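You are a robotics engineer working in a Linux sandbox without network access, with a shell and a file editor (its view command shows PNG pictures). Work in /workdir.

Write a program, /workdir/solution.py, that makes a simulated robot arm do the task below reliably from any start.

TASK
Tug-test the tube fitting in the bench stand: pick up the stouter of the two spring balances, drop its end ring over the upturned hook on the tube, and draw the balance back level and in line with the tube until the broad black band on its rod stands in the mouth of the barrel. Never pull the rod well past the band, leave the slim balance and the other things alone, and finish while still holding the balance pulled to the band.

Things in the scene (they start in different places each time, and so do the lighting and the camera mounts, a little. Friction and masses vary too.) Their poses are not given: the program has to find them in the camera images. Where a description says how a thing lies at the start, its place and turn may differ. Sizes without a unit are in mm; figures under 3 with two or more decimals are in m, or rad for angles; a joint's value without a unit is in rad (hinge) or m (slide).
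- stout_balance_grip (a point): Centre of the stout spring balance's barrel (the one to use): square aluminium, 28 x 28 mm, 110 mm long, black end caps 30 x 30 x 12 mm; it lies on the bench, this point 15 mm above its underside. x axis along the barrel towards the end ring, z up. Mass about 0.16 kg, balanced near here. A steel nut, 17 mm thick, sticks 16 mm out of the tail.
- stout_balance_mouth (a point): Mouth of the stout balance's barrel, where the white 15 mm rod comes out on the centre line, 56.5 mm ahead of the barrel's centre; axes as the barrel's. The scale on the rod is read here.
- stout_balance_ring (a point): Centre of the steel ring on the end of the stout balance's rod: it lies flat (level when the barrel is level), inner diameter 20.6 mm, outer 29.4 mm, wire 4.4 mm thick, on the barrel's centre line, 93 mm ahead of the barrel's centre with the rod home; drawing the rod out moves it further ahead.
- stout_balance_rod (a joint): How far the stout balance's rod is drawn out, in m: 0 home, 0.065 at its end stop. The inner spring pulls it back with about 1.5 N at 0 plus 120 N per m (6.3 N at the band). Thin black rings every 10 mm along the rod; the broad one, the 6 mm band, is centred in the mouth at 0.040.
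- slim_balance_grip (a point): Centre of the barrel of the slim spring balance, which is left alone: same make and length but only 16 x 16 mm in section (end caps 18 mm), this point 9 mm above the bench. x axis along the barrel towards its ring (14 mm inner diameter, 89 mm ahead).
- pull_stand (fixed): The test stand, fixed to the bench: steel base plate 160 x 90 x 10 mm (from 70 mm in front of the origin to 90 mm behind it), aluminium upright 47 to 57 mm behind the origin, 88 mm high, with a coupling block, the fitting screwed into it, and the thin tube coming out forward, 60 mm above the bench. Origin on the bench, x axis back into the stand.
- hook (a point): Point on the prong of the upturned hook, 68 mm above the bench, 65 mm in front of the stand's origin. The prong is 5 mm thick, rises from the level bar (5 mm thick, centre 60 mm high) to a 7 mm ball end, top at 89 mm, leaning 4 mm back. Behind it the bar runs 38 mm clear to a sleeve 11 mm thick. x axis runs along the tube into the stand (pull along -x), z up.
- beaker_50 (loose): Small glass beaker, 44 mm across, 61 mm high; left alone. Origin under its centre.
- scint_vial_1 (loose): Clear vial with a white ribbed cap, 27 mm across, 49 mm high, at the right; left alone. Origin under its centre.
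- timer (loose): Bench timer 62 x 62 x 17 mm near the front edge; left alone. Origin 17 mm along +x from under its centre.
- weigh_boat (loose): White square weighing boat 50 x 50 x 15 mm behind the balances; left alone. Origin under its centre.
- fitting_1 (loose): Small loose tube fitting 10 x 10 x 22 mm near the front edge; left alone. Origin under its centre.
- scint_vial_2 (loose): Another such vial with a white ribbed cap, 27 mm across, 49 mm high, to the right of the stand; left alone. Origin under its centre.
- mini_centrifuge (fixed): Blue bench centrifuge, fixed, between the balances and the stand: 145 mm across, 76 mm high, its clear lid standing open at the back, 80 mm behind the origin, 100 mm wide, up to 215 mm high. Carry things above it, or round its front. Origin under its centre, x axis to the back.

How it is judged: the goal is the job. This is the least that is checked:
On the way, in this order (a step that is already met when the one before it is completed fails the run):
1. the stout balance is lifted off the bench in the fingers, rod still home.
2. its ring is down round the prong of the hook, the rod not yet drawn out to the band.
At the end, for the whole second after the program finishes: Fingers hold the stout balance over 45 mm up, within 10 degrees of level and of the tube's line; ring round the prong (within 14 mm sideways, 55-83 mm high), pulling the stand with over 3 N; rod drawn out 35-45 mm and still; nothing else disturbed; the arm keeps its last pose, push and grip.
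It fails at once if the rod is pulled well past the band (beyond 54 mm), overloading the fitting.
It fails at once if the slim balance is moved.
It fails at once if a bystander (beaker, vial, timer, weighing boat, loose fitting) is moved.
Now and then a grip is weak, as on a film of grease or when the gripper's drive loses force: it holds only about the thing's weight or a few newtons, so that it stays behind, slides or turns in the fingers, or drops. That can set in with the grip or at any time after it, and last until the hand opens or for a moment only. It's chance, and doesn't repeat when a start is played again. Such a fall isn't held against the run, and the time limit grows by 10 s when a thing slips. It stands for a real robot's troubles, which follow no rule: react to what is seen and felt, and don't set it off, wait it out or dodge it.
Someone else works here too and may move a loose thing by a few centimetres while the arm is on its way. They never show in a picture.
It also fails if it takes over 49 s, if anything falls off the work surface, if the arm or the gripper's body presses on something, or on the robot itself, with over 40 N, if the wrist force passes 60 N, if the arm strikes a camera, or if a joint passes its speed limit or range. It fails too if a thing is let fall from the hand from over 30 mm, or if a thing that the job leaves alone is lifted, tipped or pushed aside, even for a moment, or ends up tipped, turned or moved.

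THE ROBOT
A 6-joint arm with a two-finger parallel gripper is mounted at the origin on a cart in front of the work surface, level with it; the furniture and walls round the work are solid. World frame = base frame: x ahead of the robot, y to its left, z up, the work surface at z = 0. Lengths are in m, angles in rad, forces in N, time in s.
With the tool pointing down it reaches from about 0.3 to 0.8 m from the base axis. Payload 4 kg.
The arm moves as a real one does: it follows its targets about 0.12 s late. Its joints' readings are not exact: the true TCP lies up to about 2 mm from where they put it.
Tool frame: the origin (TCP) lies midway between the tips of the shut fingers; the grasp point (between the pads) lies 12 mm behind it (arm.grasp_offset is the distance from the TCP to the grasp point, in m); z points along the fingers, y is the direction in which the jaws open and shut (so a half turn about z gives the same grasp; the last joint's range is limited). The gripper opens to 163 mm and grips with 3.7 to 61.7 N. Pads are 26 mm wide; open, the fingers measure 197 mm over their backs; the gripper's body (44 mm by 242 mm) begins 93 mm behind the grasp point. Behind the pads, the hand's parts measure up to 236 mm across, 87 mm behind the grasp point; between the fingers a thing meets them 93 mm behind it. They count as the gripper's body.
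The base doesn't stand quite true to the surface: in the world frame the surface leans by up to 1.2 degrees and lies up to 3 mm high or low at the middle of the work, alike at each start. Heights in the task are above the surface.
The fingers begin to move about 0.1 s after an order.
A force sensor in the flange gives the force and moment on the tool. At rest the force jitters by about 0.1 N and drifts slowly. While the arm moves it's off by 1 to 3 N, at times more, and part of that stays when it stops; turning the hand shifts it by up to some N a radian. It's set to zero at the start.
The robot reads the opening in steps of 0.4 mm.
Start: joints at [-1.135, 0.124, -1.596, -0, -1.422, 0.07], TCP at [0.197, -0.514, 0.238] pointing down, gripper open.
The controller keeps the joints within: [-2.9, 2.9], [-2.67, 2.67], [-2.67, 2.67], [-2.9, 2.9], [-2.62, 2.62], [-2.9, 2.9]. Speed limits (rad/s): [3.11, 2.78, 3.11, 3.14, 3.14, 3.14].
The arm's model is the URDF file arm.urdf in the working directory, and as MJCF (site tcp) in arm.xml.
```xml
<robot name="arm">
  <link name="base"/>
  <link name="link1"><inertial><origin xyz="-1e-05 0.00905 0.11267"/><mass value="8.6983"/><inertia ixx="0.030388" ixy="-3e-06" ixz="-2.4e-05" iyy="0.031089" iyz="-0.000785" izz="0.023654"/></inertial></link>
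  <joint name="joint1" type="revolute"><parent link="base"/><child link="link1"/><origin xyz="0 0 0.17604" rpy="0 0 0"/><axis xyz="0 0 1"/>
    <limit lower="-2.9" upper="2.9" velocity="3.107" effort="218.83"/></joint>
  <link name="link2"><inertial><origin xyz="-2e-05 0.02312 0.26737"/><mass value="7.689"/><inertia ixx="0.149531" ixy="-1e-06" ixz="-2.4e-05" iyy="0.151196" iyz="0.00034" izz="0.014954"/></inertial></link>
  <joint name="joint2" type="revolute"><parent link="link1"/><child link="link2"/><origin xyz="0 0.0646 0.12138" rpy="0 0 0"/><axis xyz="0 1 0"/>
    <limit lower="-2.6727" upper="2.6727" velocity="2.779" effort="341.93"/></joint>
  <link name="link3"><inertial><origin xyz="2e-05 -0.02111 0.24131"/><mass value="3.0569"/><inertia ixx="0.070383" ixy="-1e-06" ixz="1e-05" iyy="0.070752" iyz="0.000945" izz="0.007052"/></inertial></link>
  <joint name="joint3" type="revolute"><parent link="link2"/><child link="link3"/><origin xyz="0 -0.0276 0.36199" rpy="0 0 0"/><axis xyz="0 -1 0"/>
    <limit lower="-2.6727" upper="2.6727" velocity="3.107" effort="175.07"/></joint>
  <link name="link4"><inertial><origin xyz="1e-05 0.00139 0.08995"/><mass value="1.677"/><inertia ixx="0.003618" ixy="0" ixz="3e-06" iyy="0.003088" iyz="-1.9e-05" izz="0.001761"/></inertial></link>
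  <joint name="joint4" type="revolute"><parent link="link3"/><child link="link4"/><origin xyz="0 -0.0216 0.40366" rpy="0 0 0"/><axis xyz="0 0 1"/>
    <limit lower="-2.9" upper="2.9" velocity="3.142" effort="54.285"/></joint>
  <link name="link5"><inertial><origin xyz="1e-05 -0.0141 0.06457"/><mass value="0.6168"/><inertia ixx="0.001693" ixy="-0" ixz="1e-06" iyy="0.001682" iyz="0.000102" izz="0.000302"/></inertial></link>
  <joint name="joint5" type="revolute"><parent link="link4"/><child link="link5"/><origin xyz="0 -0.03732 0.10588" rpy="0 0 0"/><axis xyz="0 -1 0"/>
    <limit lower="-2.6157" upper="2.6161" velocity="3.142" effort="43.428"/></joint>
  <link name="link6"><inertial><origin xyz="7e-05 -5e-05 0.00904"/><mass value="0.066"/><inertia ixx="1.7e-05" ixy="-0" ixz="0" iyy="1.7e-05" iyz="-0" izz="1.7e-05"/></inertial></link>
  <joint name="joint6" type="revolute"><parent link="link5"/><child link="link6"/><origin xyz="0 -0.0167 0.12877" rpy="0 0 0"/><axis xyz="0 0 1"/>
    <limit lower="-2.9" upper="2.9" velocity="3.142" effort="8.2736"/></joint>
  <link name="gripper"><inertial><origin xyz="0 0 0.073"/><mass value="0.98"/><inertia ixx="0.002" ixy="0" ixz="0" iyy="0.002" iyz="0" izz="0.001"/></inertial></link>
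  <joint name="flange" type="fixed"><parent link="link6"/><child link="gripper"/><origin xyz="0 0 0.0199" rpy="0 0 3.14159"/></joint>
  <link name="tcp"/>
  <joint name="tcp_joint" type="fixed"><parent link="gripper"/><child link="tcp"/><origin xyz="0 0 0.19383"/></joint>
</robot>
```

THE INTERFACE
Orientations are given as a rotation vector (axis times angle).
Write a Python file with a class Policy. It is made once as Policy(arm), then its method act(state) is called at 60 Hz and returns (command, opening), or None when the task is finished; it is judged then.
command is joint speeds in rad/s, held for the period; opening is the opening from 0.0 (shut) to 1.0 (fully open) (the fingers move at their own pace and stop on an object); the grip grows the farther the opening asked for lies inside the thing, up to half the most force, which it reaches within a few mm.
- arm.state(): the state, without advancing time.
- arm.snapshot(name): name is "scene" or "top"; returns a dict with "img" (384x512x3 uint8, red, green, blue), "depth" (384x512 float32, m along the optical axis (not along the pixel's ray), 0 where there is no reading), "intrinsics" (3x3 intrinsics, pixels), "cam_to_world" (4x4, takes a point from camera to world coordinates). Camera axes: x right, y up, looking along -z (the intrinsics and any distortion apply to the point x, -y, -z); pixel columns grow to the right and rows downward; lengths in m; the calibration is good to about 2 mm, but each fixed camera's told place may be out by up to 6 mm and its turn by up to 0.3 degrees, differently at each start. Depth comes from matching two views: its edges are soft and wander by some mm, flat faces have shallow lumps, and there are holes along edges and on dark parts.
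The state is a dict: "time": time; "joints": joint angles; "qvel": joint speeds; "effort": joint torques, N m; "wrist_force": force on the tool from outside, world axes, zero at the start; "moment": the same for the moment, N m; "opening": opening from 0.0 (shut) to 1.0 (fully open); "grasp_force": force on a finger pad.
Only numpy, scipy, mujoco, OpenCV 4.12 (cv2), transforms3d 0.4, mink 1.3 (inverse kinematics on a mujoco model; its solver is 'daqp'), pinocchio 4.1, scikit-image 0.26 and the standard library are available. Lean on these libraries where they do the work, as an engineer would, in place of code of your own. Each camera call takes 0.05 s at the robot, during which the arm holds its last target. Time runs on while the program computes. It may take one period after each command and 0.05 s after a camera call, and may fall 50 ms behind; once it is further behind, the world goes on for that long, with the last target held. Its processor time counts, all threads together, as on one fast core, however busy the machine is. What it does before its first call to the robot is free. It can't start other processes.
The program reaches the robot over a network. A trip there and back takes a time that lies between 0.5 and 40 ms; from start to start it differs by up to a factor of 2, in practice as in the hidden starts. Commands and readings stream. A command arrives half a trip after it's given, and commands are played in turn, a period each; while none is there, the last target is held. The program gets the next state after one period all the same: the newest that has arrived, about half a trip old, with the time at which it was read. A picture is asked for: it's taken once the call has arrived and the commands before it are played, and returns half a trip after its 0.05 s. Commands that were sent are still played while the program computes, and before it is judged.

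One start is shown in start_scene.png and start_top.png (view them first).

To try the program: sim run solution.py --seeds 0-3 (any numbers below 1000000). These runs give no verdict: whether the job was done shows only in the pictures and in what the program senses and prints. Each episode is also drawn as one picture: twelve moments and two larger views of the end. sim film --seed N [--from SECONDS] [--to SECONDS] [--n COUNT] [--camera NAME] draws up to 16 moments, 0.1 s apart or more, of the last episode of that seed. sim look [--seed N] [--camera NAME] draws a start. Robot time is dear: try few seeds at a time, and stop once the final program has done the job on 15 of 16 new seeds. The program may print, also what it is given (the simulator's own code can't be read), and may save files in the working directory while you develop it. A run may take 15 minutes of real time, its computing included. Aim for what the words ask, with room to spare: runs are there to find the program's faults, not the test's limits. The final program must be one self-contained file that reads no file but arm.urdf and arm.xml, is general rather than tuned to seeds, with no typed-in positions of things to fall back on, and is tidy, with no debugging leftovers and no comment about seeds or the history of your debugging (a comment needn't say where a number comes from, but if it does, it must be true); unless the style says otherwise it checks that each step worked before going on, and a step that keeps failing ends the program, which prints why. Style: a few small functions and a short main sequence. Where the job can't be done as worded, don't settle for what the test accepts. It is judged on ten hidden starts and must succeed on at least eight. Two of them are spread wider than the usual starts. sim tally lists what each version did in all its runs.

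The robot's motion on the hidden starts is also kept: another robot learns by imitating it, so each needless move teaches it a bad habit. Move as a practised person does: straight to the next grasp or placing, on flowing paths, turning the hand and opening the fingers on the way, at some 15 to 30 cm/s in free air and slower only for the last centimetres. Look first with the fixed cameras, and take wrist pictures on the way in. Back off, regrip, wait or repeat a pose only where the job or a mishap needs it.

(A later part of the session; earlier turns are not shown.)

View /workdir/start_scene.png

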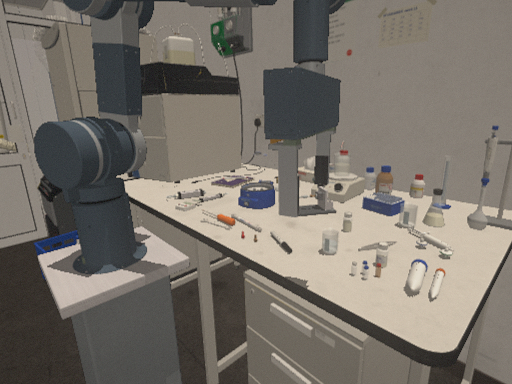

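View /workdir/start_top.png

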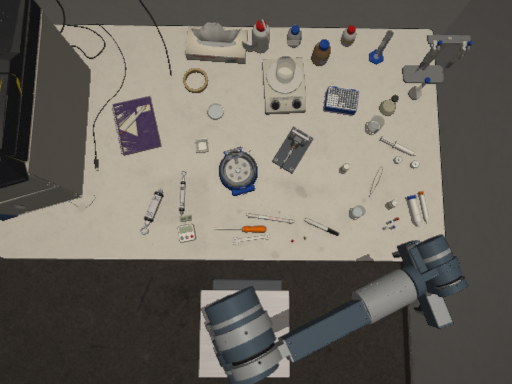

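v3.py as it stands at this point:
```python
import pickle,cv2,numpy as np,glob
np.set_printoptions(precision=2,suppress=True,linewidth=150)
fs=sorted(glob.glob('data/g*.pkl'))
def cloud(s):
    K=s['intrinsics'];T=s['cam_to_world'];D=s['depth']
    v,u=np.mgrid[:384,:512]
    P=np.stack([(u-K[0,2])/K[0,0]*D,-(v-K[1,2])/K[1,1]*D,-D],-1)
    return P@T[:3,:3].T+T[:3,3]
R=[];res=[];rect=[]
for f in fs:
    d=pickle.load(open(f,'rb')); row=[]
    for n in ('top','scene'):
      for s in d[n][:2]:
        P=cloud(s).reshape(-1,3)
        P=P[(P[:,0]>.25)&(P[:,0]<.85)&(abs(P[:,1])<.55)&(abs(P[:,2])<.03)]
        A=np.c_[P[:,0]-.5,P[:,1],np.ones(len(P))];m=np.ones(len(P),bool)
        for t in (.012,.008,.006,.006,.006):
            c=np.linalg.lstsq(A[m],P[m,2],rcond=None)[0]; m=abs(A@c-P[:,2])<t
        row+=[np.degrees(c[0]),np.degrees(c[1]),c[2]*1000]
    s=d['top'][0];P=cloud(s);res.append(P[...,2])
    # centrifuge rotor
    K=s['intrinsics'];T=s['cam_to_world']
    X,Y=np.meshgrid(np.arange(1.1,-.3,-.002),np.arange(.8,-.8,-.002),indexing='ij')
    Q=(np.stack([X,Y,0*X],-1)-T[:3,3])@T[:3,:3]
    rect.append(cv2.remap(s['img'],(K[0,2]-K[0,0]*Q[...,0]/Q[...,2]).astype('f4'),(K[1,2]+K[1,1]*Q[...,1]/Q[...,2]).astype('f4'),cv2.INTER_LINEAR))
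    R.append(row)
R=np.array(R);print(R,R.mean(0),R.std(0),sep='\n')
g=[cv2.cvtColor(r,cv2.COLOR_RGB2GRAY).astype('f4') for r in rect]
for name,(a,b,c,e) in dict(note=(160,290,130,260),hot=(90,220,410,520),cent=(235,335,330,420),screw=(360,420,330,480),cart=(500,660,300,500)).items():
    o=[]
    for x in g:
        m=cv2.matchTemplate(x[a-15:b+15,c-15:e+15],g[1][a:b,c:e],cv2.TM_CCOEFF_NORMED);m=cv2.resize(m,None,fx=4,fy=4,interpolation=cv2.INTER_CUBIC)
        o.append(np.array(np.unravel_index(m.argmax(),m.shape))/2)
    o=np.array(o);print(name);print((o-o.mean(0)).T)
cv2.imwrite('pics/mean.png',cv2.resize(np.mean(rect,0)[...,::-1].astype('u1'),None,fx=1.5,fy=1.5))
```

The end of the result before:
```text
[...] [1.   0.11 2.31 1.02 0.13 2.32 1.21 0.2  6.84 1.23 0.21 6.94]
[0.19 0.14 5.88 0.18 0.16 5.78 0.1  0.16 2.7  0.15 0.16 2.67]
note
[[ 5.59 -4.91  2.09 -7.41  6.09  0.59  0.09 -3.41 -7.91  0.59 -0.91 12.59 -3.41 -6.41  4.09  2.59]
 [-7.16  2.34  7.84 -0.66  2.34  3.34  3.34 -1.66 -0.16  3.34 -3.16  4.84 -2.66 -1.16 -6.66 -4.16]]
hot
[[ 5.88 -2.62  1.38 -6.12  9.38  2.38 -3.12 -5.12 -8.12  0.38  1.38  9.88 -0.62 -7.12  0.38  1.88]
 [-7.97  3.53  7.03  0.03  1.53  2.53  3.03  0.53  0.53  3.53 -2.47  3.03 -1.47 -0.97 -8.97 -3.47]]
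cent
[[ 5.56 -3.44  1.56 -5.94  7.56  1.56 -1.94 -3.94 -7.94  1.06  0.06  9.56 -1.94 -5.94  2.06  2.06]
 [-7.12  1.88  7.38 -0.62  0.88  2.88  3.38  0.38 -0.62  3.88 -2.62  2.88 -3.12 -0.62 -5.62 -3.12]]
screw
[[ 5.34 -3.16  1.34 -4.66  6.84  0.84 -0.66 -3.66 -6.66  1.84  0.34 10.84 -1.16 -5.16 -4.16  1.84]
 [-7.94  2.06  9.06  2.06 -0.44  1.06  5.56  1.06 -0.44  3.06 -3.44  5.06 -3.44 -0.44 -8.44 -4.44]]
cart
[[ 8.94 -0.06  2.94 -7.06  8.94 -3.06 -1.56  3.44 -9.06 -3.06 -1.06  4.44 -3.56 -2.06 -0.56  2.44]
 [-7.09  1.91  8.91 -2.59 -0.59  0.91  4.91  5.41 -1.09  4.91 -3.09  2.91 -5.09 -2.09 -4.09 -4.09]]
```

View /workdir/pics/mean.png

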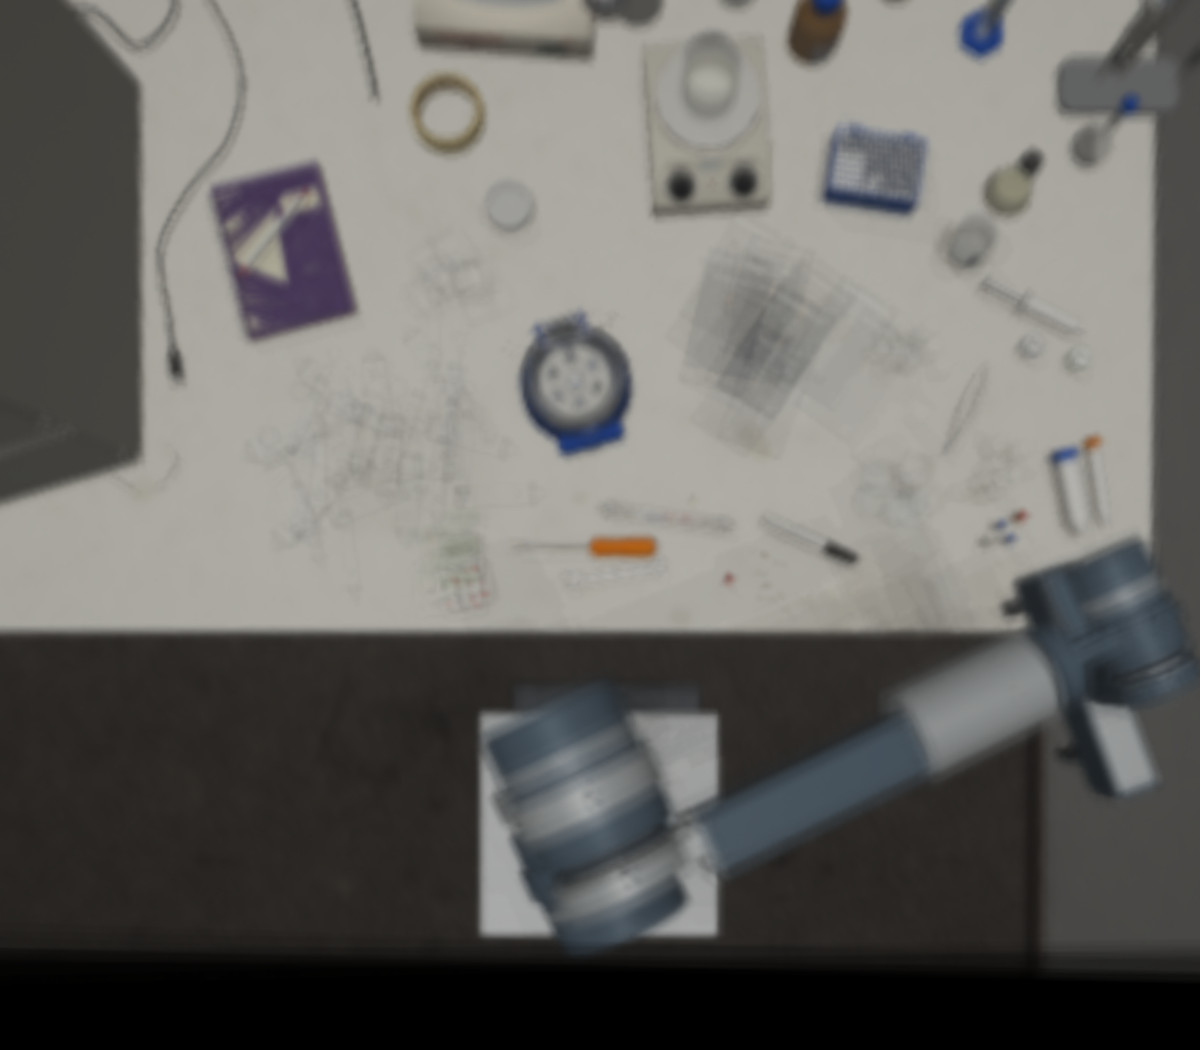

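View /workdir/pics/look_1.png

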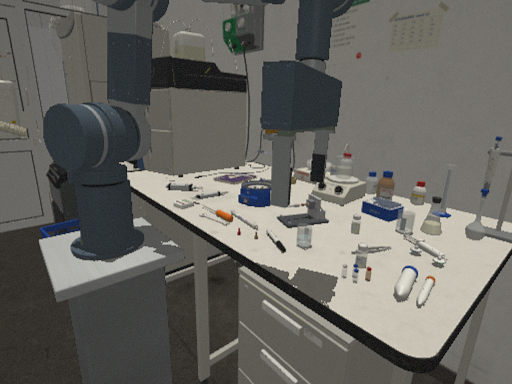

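```bash
cd /workdir; cat > v4.py <<'E'
import pickle,cv2,numpy as np,glob,time
np.set_printoptions(precision=3,suppress=True,linewidth=150)
fs=sorted(glob.glob('data/g*.pkl'))
def proj(s,P):
    K=s['intrinsics'];T=s['cam_to_world'];Q=(P-T[:3,3])@T[:3,:3]
    return np.stack([K[0,2]-K[0,0]*Q[...,0]/Q[...,2],K[1,2]+K[1,1]*Q[...,1]/Q[...,2]],-1).astype('f4')
def samp(s,img,X,Y,z): return cv2.remap(img,proj(s,np.stack([X,Y,z+.002+.018*(X-.5)],-1)),None,cv2.INTER_CUBIC)
def bal(w):
    def f(x,y):
        t=np.ones_like(x);ax=abs(x);ay=abs(y)
        t[(ax<.043)&(ay<w)]=1.0
        t[(ax<.043)&(ay>w-.003)&(ay<w+.001)]=.7
        t[(ax>.043)&(ax<.055)&(ay<w+.001)]=.15
        t[(x<-.055)&(x>-.071)&(ay<w*.6)]=.6
        t[abs(np.hypot(x-.093,y)-w*.9)<.003]=.75
        return t
    return f
def stand(x,y):
    t=np.ones_like(x);t[(abs(x-.01)<.08)&(abs(y)<.045)]=.4;t[(abs(x-.064)<.008)&(abs(y)<.035)]=.9;return t
out=[];res=[]
for f in fs:
    s=pickle.load(open(f,'rb'))['top'][0]
    g=cv2.cvtColor(s['img'],cv2.COLOR_RGB2GRAY).astype('f4');row=[];ims=[]
    for fn,z in ((bal(.014),.026),(bal(.008),.016),(stand,.01)):
        X,Y=np.meshgrid(np.arange(.12,.85,.003),np.arange(-.5,.65,.003),indexing='ij')
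        I=samp(s,g,X,Y,z);I/=np.median(I)
        u,v=np.meshgrid(np.arange(-38,39)*.003,np.arange(-38,39)*.003,indexing='ij');best=(-1,)
        for a in np.radians(np.arange(0,360,4)):
            x=u*np.cos(a)+v*np.sin(a);y=-u*np.sin(a)+v*np.cos(a)
            t=cv2.GaussianBlur(fn(x,y).astype('f4'),(0,0),.7);M=((abs(y)<(.06 if fn is stand else .024))&(abs(x-.015)<.098)).astype('f4')
            m=np.nan_to_num(cv2.matchTemplate(I,t,cv2.TM_CCOEFF_NORMED,mask=M),posinf=0);i,j=np.unravel_index(m.argmax(),m.shape)
            if m[i,j]>best[0]:best=(m[i,j],X[i+38,j+38],Y[i+38,j+38],a)
        row+=best;_,cx,cy,a=best
        x,y=np.meshgrid(np.arange(-.1,.125,.0007),np.arange(.06,-.06,-.0007) if fn is stand else np.arange(.035,-.035,-.0007))
        ims.append(samp(s,s['img'],cx+x*np.cos(a)-y*np.sin(a),cy+x*np.sin(a)+y*np.cos(a),z))
    print(np.array(row));out.append(np.vstack(ims));res.append(row)
np.save('data/coarse.npy',res)
out+=[np.mean(out,0).astype('u1')]*2
cv2.imwrite('pics/o.png',np.vstack([np.hstack(out[i:i+6]) for i in range(0,18,6)])[...,::-1])
E
python3 v4.py
```

View /workdir/pics/o.png

```text
[ 0.862  0.438  0.25   6.213  0.83   0.492  0.178  6.213  0.864  0.66  -0.206  6.144]
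[ 0.708  0.432  0.403  0.419  0.766  0.525  0.256  5.934  0.864  0.654 -0.251  5.655]
[ 0.756  0.414  0.385  5.515  0.754  0.462  0.211  6.213  0.899  0.567 -0.221  5.934]
[ 0.603  0.555  0.196  6.144  0.686  0.558  0.196  6.213  0.893  0.57  -0.194  5.655]
[ 0.79   0.489  0.277  6.213  0.848  0.543  0.205  0.14   0.877  0.678 -0.161  5.655]
[ 0.842  0.435  0.139  1.606  0.836  0.507  0.331  6.004  0.871  0.63  -0.209  5.794]
[ 0.755  0.519  0.304  6.074  0.772  0.657  0.217  3.142  0.866  0.633 -0.176  5.794]
[ 0.755  0.567  0.289  3.281  0.77   0.495  0.19   0.14   0.875  0.621 -0.227  5.725]
[ 0.72   0.573  0.349  4.049  0.804  0.441  0.391  6.144  0.857  0.684 -0.218  6.004]
[ 0.831  0.51   0.175  1.326  0.746  0.468  0.37   3.142  0.864  0.648 -0.164  6.004]
[ 0.829  0.543  0.31   1.187  0.895  0.51   0.199  6.213  0.869  0.633 -0.311  5.725]
[ 0.746  0.606  0.217  0.628  0.705  0.522  0.328  0.14   0.808  0.588 -0.332  5.655]
[ 0.826  0.477  0.25   1.396  0.848  0.363  0.331  0.14   0.869  0.624 -0.23   5.725]
[ 0.765  0.483  0.352  1.257  0.795  0.495  0.229  6.144  0.817  0.717 -0.176  5.794]
[ 0.832  0.426  0.304  1.955  0.862  0.543  0.388  5.864  0.887  0.669 -0.167  6.074]
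[ 0.785  0.465  0.289  4.887  0.846  0.405  0.385  0.279  0.842  0.663 -0.254  5.655]
```

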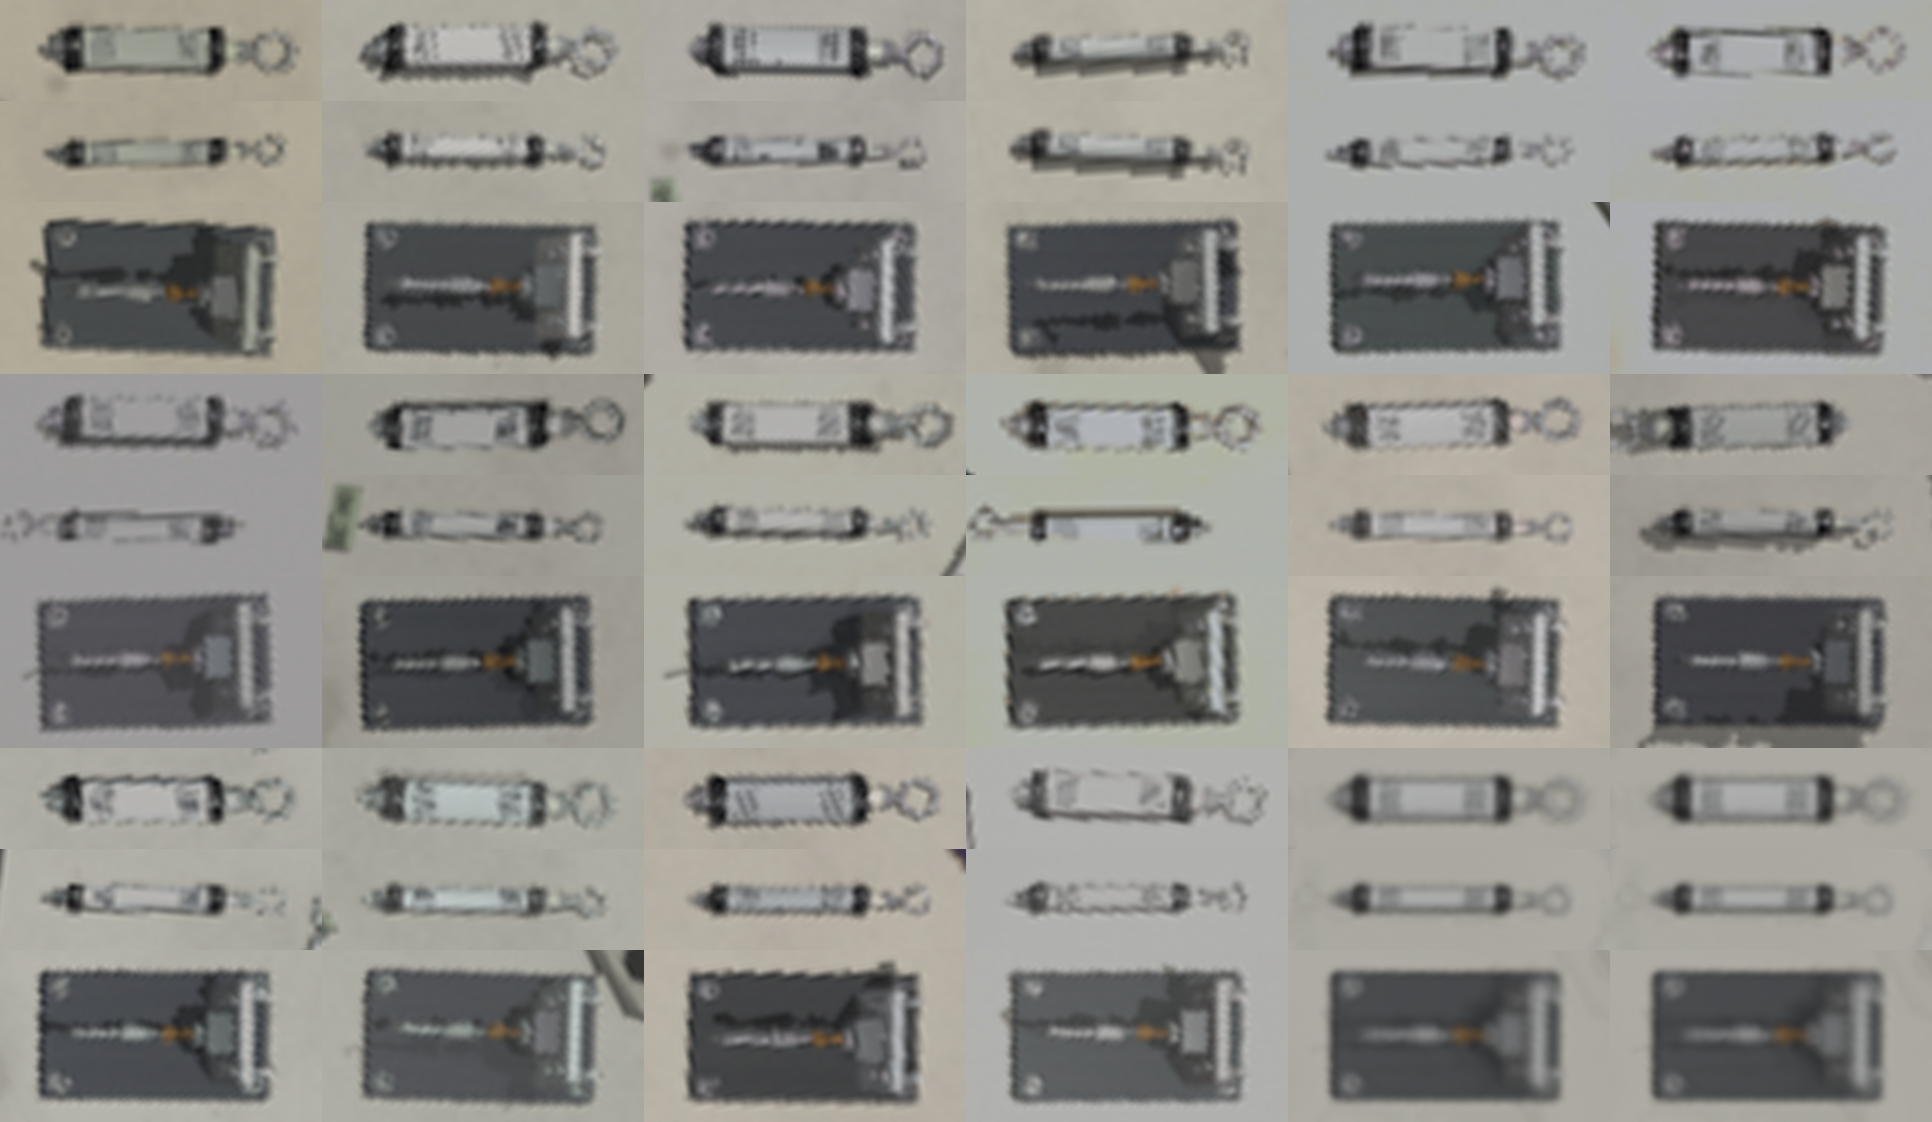

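```bash
cd /workdir; cat > vis.py <<'E'
from itertools import product

import cv2
import numpy as np
from scipy.spatial.transform import Rotation

cv2.setNumThreads(1)

# ---------------------------------------------------------------- geometry
# A pose is (x, y, z, yaw, pitch); a positive pitch dips its x axis.
X, Y, Z, YAW, PITCH = range(5)


def bench_z(x, y):
    return 0.002 + 0.018 * (x - 0.5) + 0.002 * y


def axes(pose):
    cy, sy, cp, sp = np.cos(pose[YAW]), np.sin(pose[YAW]), np.cos(pose[PITCH]), np.sin(pose[PITCH])
    return np.array([[cy * cp, -sy, cy * sp], [sy * cp, cy, sy * sp], [-sp, 0, cp]])


def place(pose, points):
    return np.asarray(points) @ axes(pose).T + pose[:3]


def on_bench(x, y, yaw, height=0.0):
    rise = bench_z(x + np.cos(yaw), y + np.sin(yaw)) - bench_z(x, y)
    return np.array([x, y, bench_z(x, y) + height, yaw, -rise])


GROUND, SHADOW, BLACK, LIGHT, SIDE, STEEL, WHITE, DARK, BRASS, RING = range(10)


def box(x, half_width, z, top, side):
    corners = [(a, b, c) for c in z for a, b in zip(np.repeat(x, 2), half_width * np.array([-1, 1, 1, -1]))]
    return np.array(corners) / 1000, 0, top, side


def wire(points, thickness, shade):
    return np.array(points) / 1000, thickness / 1000, shade, shade


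def balance_shape(half=14, ring_at=93, ring_radius=12.5, drawn=0.0):
    turn = np.linspace(0, 2 * np.pi, 13)
    ring_at += 1000 * drawn
    cap, nut, rod = half + 1, 0.6 * half, 0.5 * half
    return [box((-71, -55), nut, (-nut, nut), STEEL, STEEL),
            box((-55, -43), cap, (-cap, cap), BLACK, BLACK),
            box((-43, 43), half, (-half, half), LIGHT, SIDE),
            box((43, 55), cap, (-cap, cap), BLACK, BLACK),
            box((55, ring_at - 24), rod, (-rod, rod), WHITE, WHITE),
            wire([(ring_at - 21, 0, 0), (ring_at - 14, 0, 0)], 0.6 * half, STEEL),
            wire(np.c_[ring_at + ring_radius * np.cos(turn), ring_radius * np.sin(turn), 0 * turn], 4.4, RING)]


STOUT = balance_shape()
SLIM = balance_shape(8, 89, 8.5)
STAND = [box((-70, 90), 45, (0, 10), DARK, BLACK),
         box((47, 57), 33, (10, 88), LIGHT, SIDE),
         box((25, 47), 13, (47, 73), STEEL, STEEL),
         wire([(2, 0, 60), (18, 0, 60)], 10, BRASS),
         wire([(-22, 0, 60), (-12, 0, 60)], 11, WHITE),
         wire([(-62, 0, 85), (-66, 0, 62), (-63, 0, 60), (0, 0, 60)], 5, RING)]


class View:
    FINE = 4

    def __init__(self, shot):
        self.img = shot["img"].astype(np.float32)
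        self.depth = shot["depth"]
        self.K = shot["intrinsics"]
        self.R, self.eye = shot["cam_to_world"][:3, :3], shot["cam_to_world"][:3, 3]

    def project(self, points):
        p = (points - self.eye) @ self.R
        return self.K[:2, 2] + p[..., :2] / p[..., 2:] * [-self.K[0, 0], self.K[1, 1]]

    def window(self, shape, pose, margin):
        px = self.project(place(pose, np.vstack([part[0] for part in shape])))
        lo = np.clip(px.min(0) - margin, 0, [500, 372]).astype(int)
        hi = np.clip(px.max(0) + margin + 1, lo + 8, [512, 384]).astype(int)
        return np.s_[lo[1]:hi[1], lo[0]:hi[0]]

    def draw(self, shape, pose, win, sun=None):
        rows, cols = win
        canvas = np.zeros(((rows.stop - rows.start) * self.FINE, (cols.stop - cols.start) * self.FINE), np.uint8)
        points = place(pose, np.vstack([part[0] for part in shape]))
        ends = np.cumsum([0] + [len(part[0]) for part in shape])
        eye = (self.eye - pose[:3]) @ axes(pose)
        zoom = self.FINE * self.K[0, 0] / np.linalg.norm(eye)
        order = np.argsort([-abs(part[0][:, 0].mean() - eye[0]) - 1e3 * (part[2] == DARK) for part in shape])
        passes = [(points, None)]
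        if sun is not None:
            drop = points[:, 2:] - bench_z(points[:, :1], points[:, 1:2])
            passes.insert(0, (points + drop * [*sun, -1], SHADOW))
        for world, flat in passes:
            px = np.rint(16 * ((self.project(world) - [cols.start, rows.start] + 0.5) * self.FINE - 0.5)).astype(np.int32)
            for i in order:
                p, (_, thickness, top, side) = px[ends[i]:ends[i + 1]], shape[i]
                if thickness:
                    cv2.polylines(canvas, [p], False, flat or top, max(1, round(thickness * zoom) - 1), shift=4)
                else:
                    cv2.fillConvexPoly(canvas, cv2.convexHull(p), flat or side, shift=4)
                    cv2.fillConvexPoly(canvas, p[4:], flat or top, shift=4)
        return canvas


def shrink(fine):
    small = cv2.resize(fine, None, fx=1 / View.FINE, fy=1 / View.FINE, interpolation=cv2.INTER_AREA)
    return cv2.GaussianBlur(small.astype(np.float32), (0, 0), 0.8)
E
cat > t1.py <<'E'
from vis import *
import pickle,glob,time
np.set_printoptions(precision=3,suppress=True,linewidth=170)
fs=sorted(glob.glob('data/g*.pkl'));C=np.load('data/coarse.npy')
def fit(v,shape,f,p,steps,iters=6,show=False):
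    win=v.window(shape,f(p),7)
    obs=cv2.GaussianBlur(v.img[win],(0,0),.6).reshape(-1,3);w=np.ones(len(obs))
    for it in range(iters):
        lab=v.draw(shape,f(p),win,p[3:5])
        A=np.stack([shrink((lab==k).astype('u1')*255).ravel()/255 for k in range(10)],1)
        c=np.linalg.solve((A.T*w)@A+1e-3*np.eye(10),(A.T*w)@obs)
        r=obs-A@c; e=np.linalg.norm(r,axis=1);w=1/(1+(e/25)**2)
        lut=np.zeros((256,1,3),'u1');lut[:10,0]=np.clip(c,0,255)
        R=lambda q:shrink(cv2.LUT(cv2.cvtColor(v.draw(shape,f(q),win,q[3:5]),cv2.COLOR_GRAY2RGB),lut)).ravel()
        J=np.stack([(R(p+d)-R(p-d))/2 for d in np.diag(steps)],1);W=np.repeat(w,3)
        p=p+steps*np.clip(np.linalg.solve((J.T*W)@J+50*np.eye(5),(J.T*W)@r.ravel()),-2,2)
    h=lab.shape[0]//4
    return p,np.log1p((e/25)**2).sum(),c,np.hstack([obs.reshape(h,-1,3),(A@c).reshape(h,-1,3),128+2*r.reshape(h,-1,3)])
out=[];M=[]
for f,c in zip(fs,C):
    v=View(pickle.load(open(f,'rb'))['top'][0]);t=time.time()
    best=min((fit(v,STAND,lambda p:on_bench(*p[:3]),np.r_[c[9:12],s],np.array([.0015,.0015,.02,.06,.06]),8) for s in ((-.4,-.4),(.4,.4),(-.4,.4),(.4,-.4))),key=lambda r:r[1])
    print(best[0],best[1],time.time()-t)
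    im=np.zeros((75,200,3));a=best[3][:75,:200];im[:a.shape[0],:a.shape[1]]=a;out.append(im)
    x,y=np.meshgrid(np.arange(-.1,.125,.0005),np.arange(.06,-.06,-.0005))
    M.append(np.vstack([cv2.remap(v.img,v.project(place(on_bench(*best[0][:3]),np.stack([x,y,0*x+z],-1))).astype('f4'),None,cv2.INTER_CUBIC) for z in (.01,.06,.088)]))
np.save('data/m.npy',0)
cv2.imwrite('pics/o.png',cv2.resize(np.clip(np.vstack([np.hstack(out[i:i+3]) for i in range(0,15,3)]),0,255).astype('u1')[...,::-1],None,fx=3,fy=3,interpolation=cv2.INTER_NEAREST))
m=np.clip(np.mean(M,0)*1.4,0,255).astype('u1');m=cv2.resize(m,None,fx=2,fy=2)
for k in range(0,900,40): m[::6,k]=(255,0,0) if k==400 else (0,255,0)
for k in range(0,1440,40): m[k,::6]=(0,255,0)
cv2.imwrite('pics/mean.png',m[...,::-1])
E
python3 t1.py
```

View /workdir/pics/o.png

View /workdir/pics/mean.png

```text
[ 0.661 -0.206  6.109  0.408 -0.206] 394.04905142256575 0.1803901195526123
[ 0.655 -0.252  5.634  0.251 -0.434] 303.4914576493262 0.16976213455200195
[ 0.567 -0.22   5.924  0.339 -0.311] 311.2584957276234 0.15622591972351074
[ 0.57  -0.194  5.676 -0.011 -0.542] 483.4450899230734 0.1924610137939453
[ 0.679 -0.161  5.667  0.287 -0.382] 644.9231964400217 0.1772615909576416
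[ 0.631 -0.21   5.775  0.315 -0.355] 379.88497821887233 0.1721508502960205
[ 0.632 -0.176  5.822  0.341 -0.333] 238.67349924166356 0.17030549049377441
[ 0.619 -0.227  5.748  0.315 -0.355] 334.25953109615614 0.1625216007232666
[ 0.688 -0.218  6.019  0.467  0.01 ] 442.95284933737025 0.13625431060791016
[ 0.648 -0.164  6.024  0.389 -0.262] 332.0627169987074 0.13260507583618164
[ 0.633 -0.311  5.709  0.286 -0.377] 450.725075707716 0.15733098983764648
[ 0.589 -0.333  5.65  -0.63  -0.625] 782.5697178875437 0.17721009254455566
[ 0.623 -0.229  5.718  0.284 -0.361] 430.40112136461437 0.17431139945983887
[ 0.718 -0.177  5.764  0.317 -0.368] 1122.0125725295 0.19176912307739258
[ 0.67  -0.168  6.068  0.41  -0.256] 335.3493823630094 0.17948532104492188
[ 0.665 -0.256  5.659 -0.353  0.147] 330.12753873953363 0.16594910621643066
```

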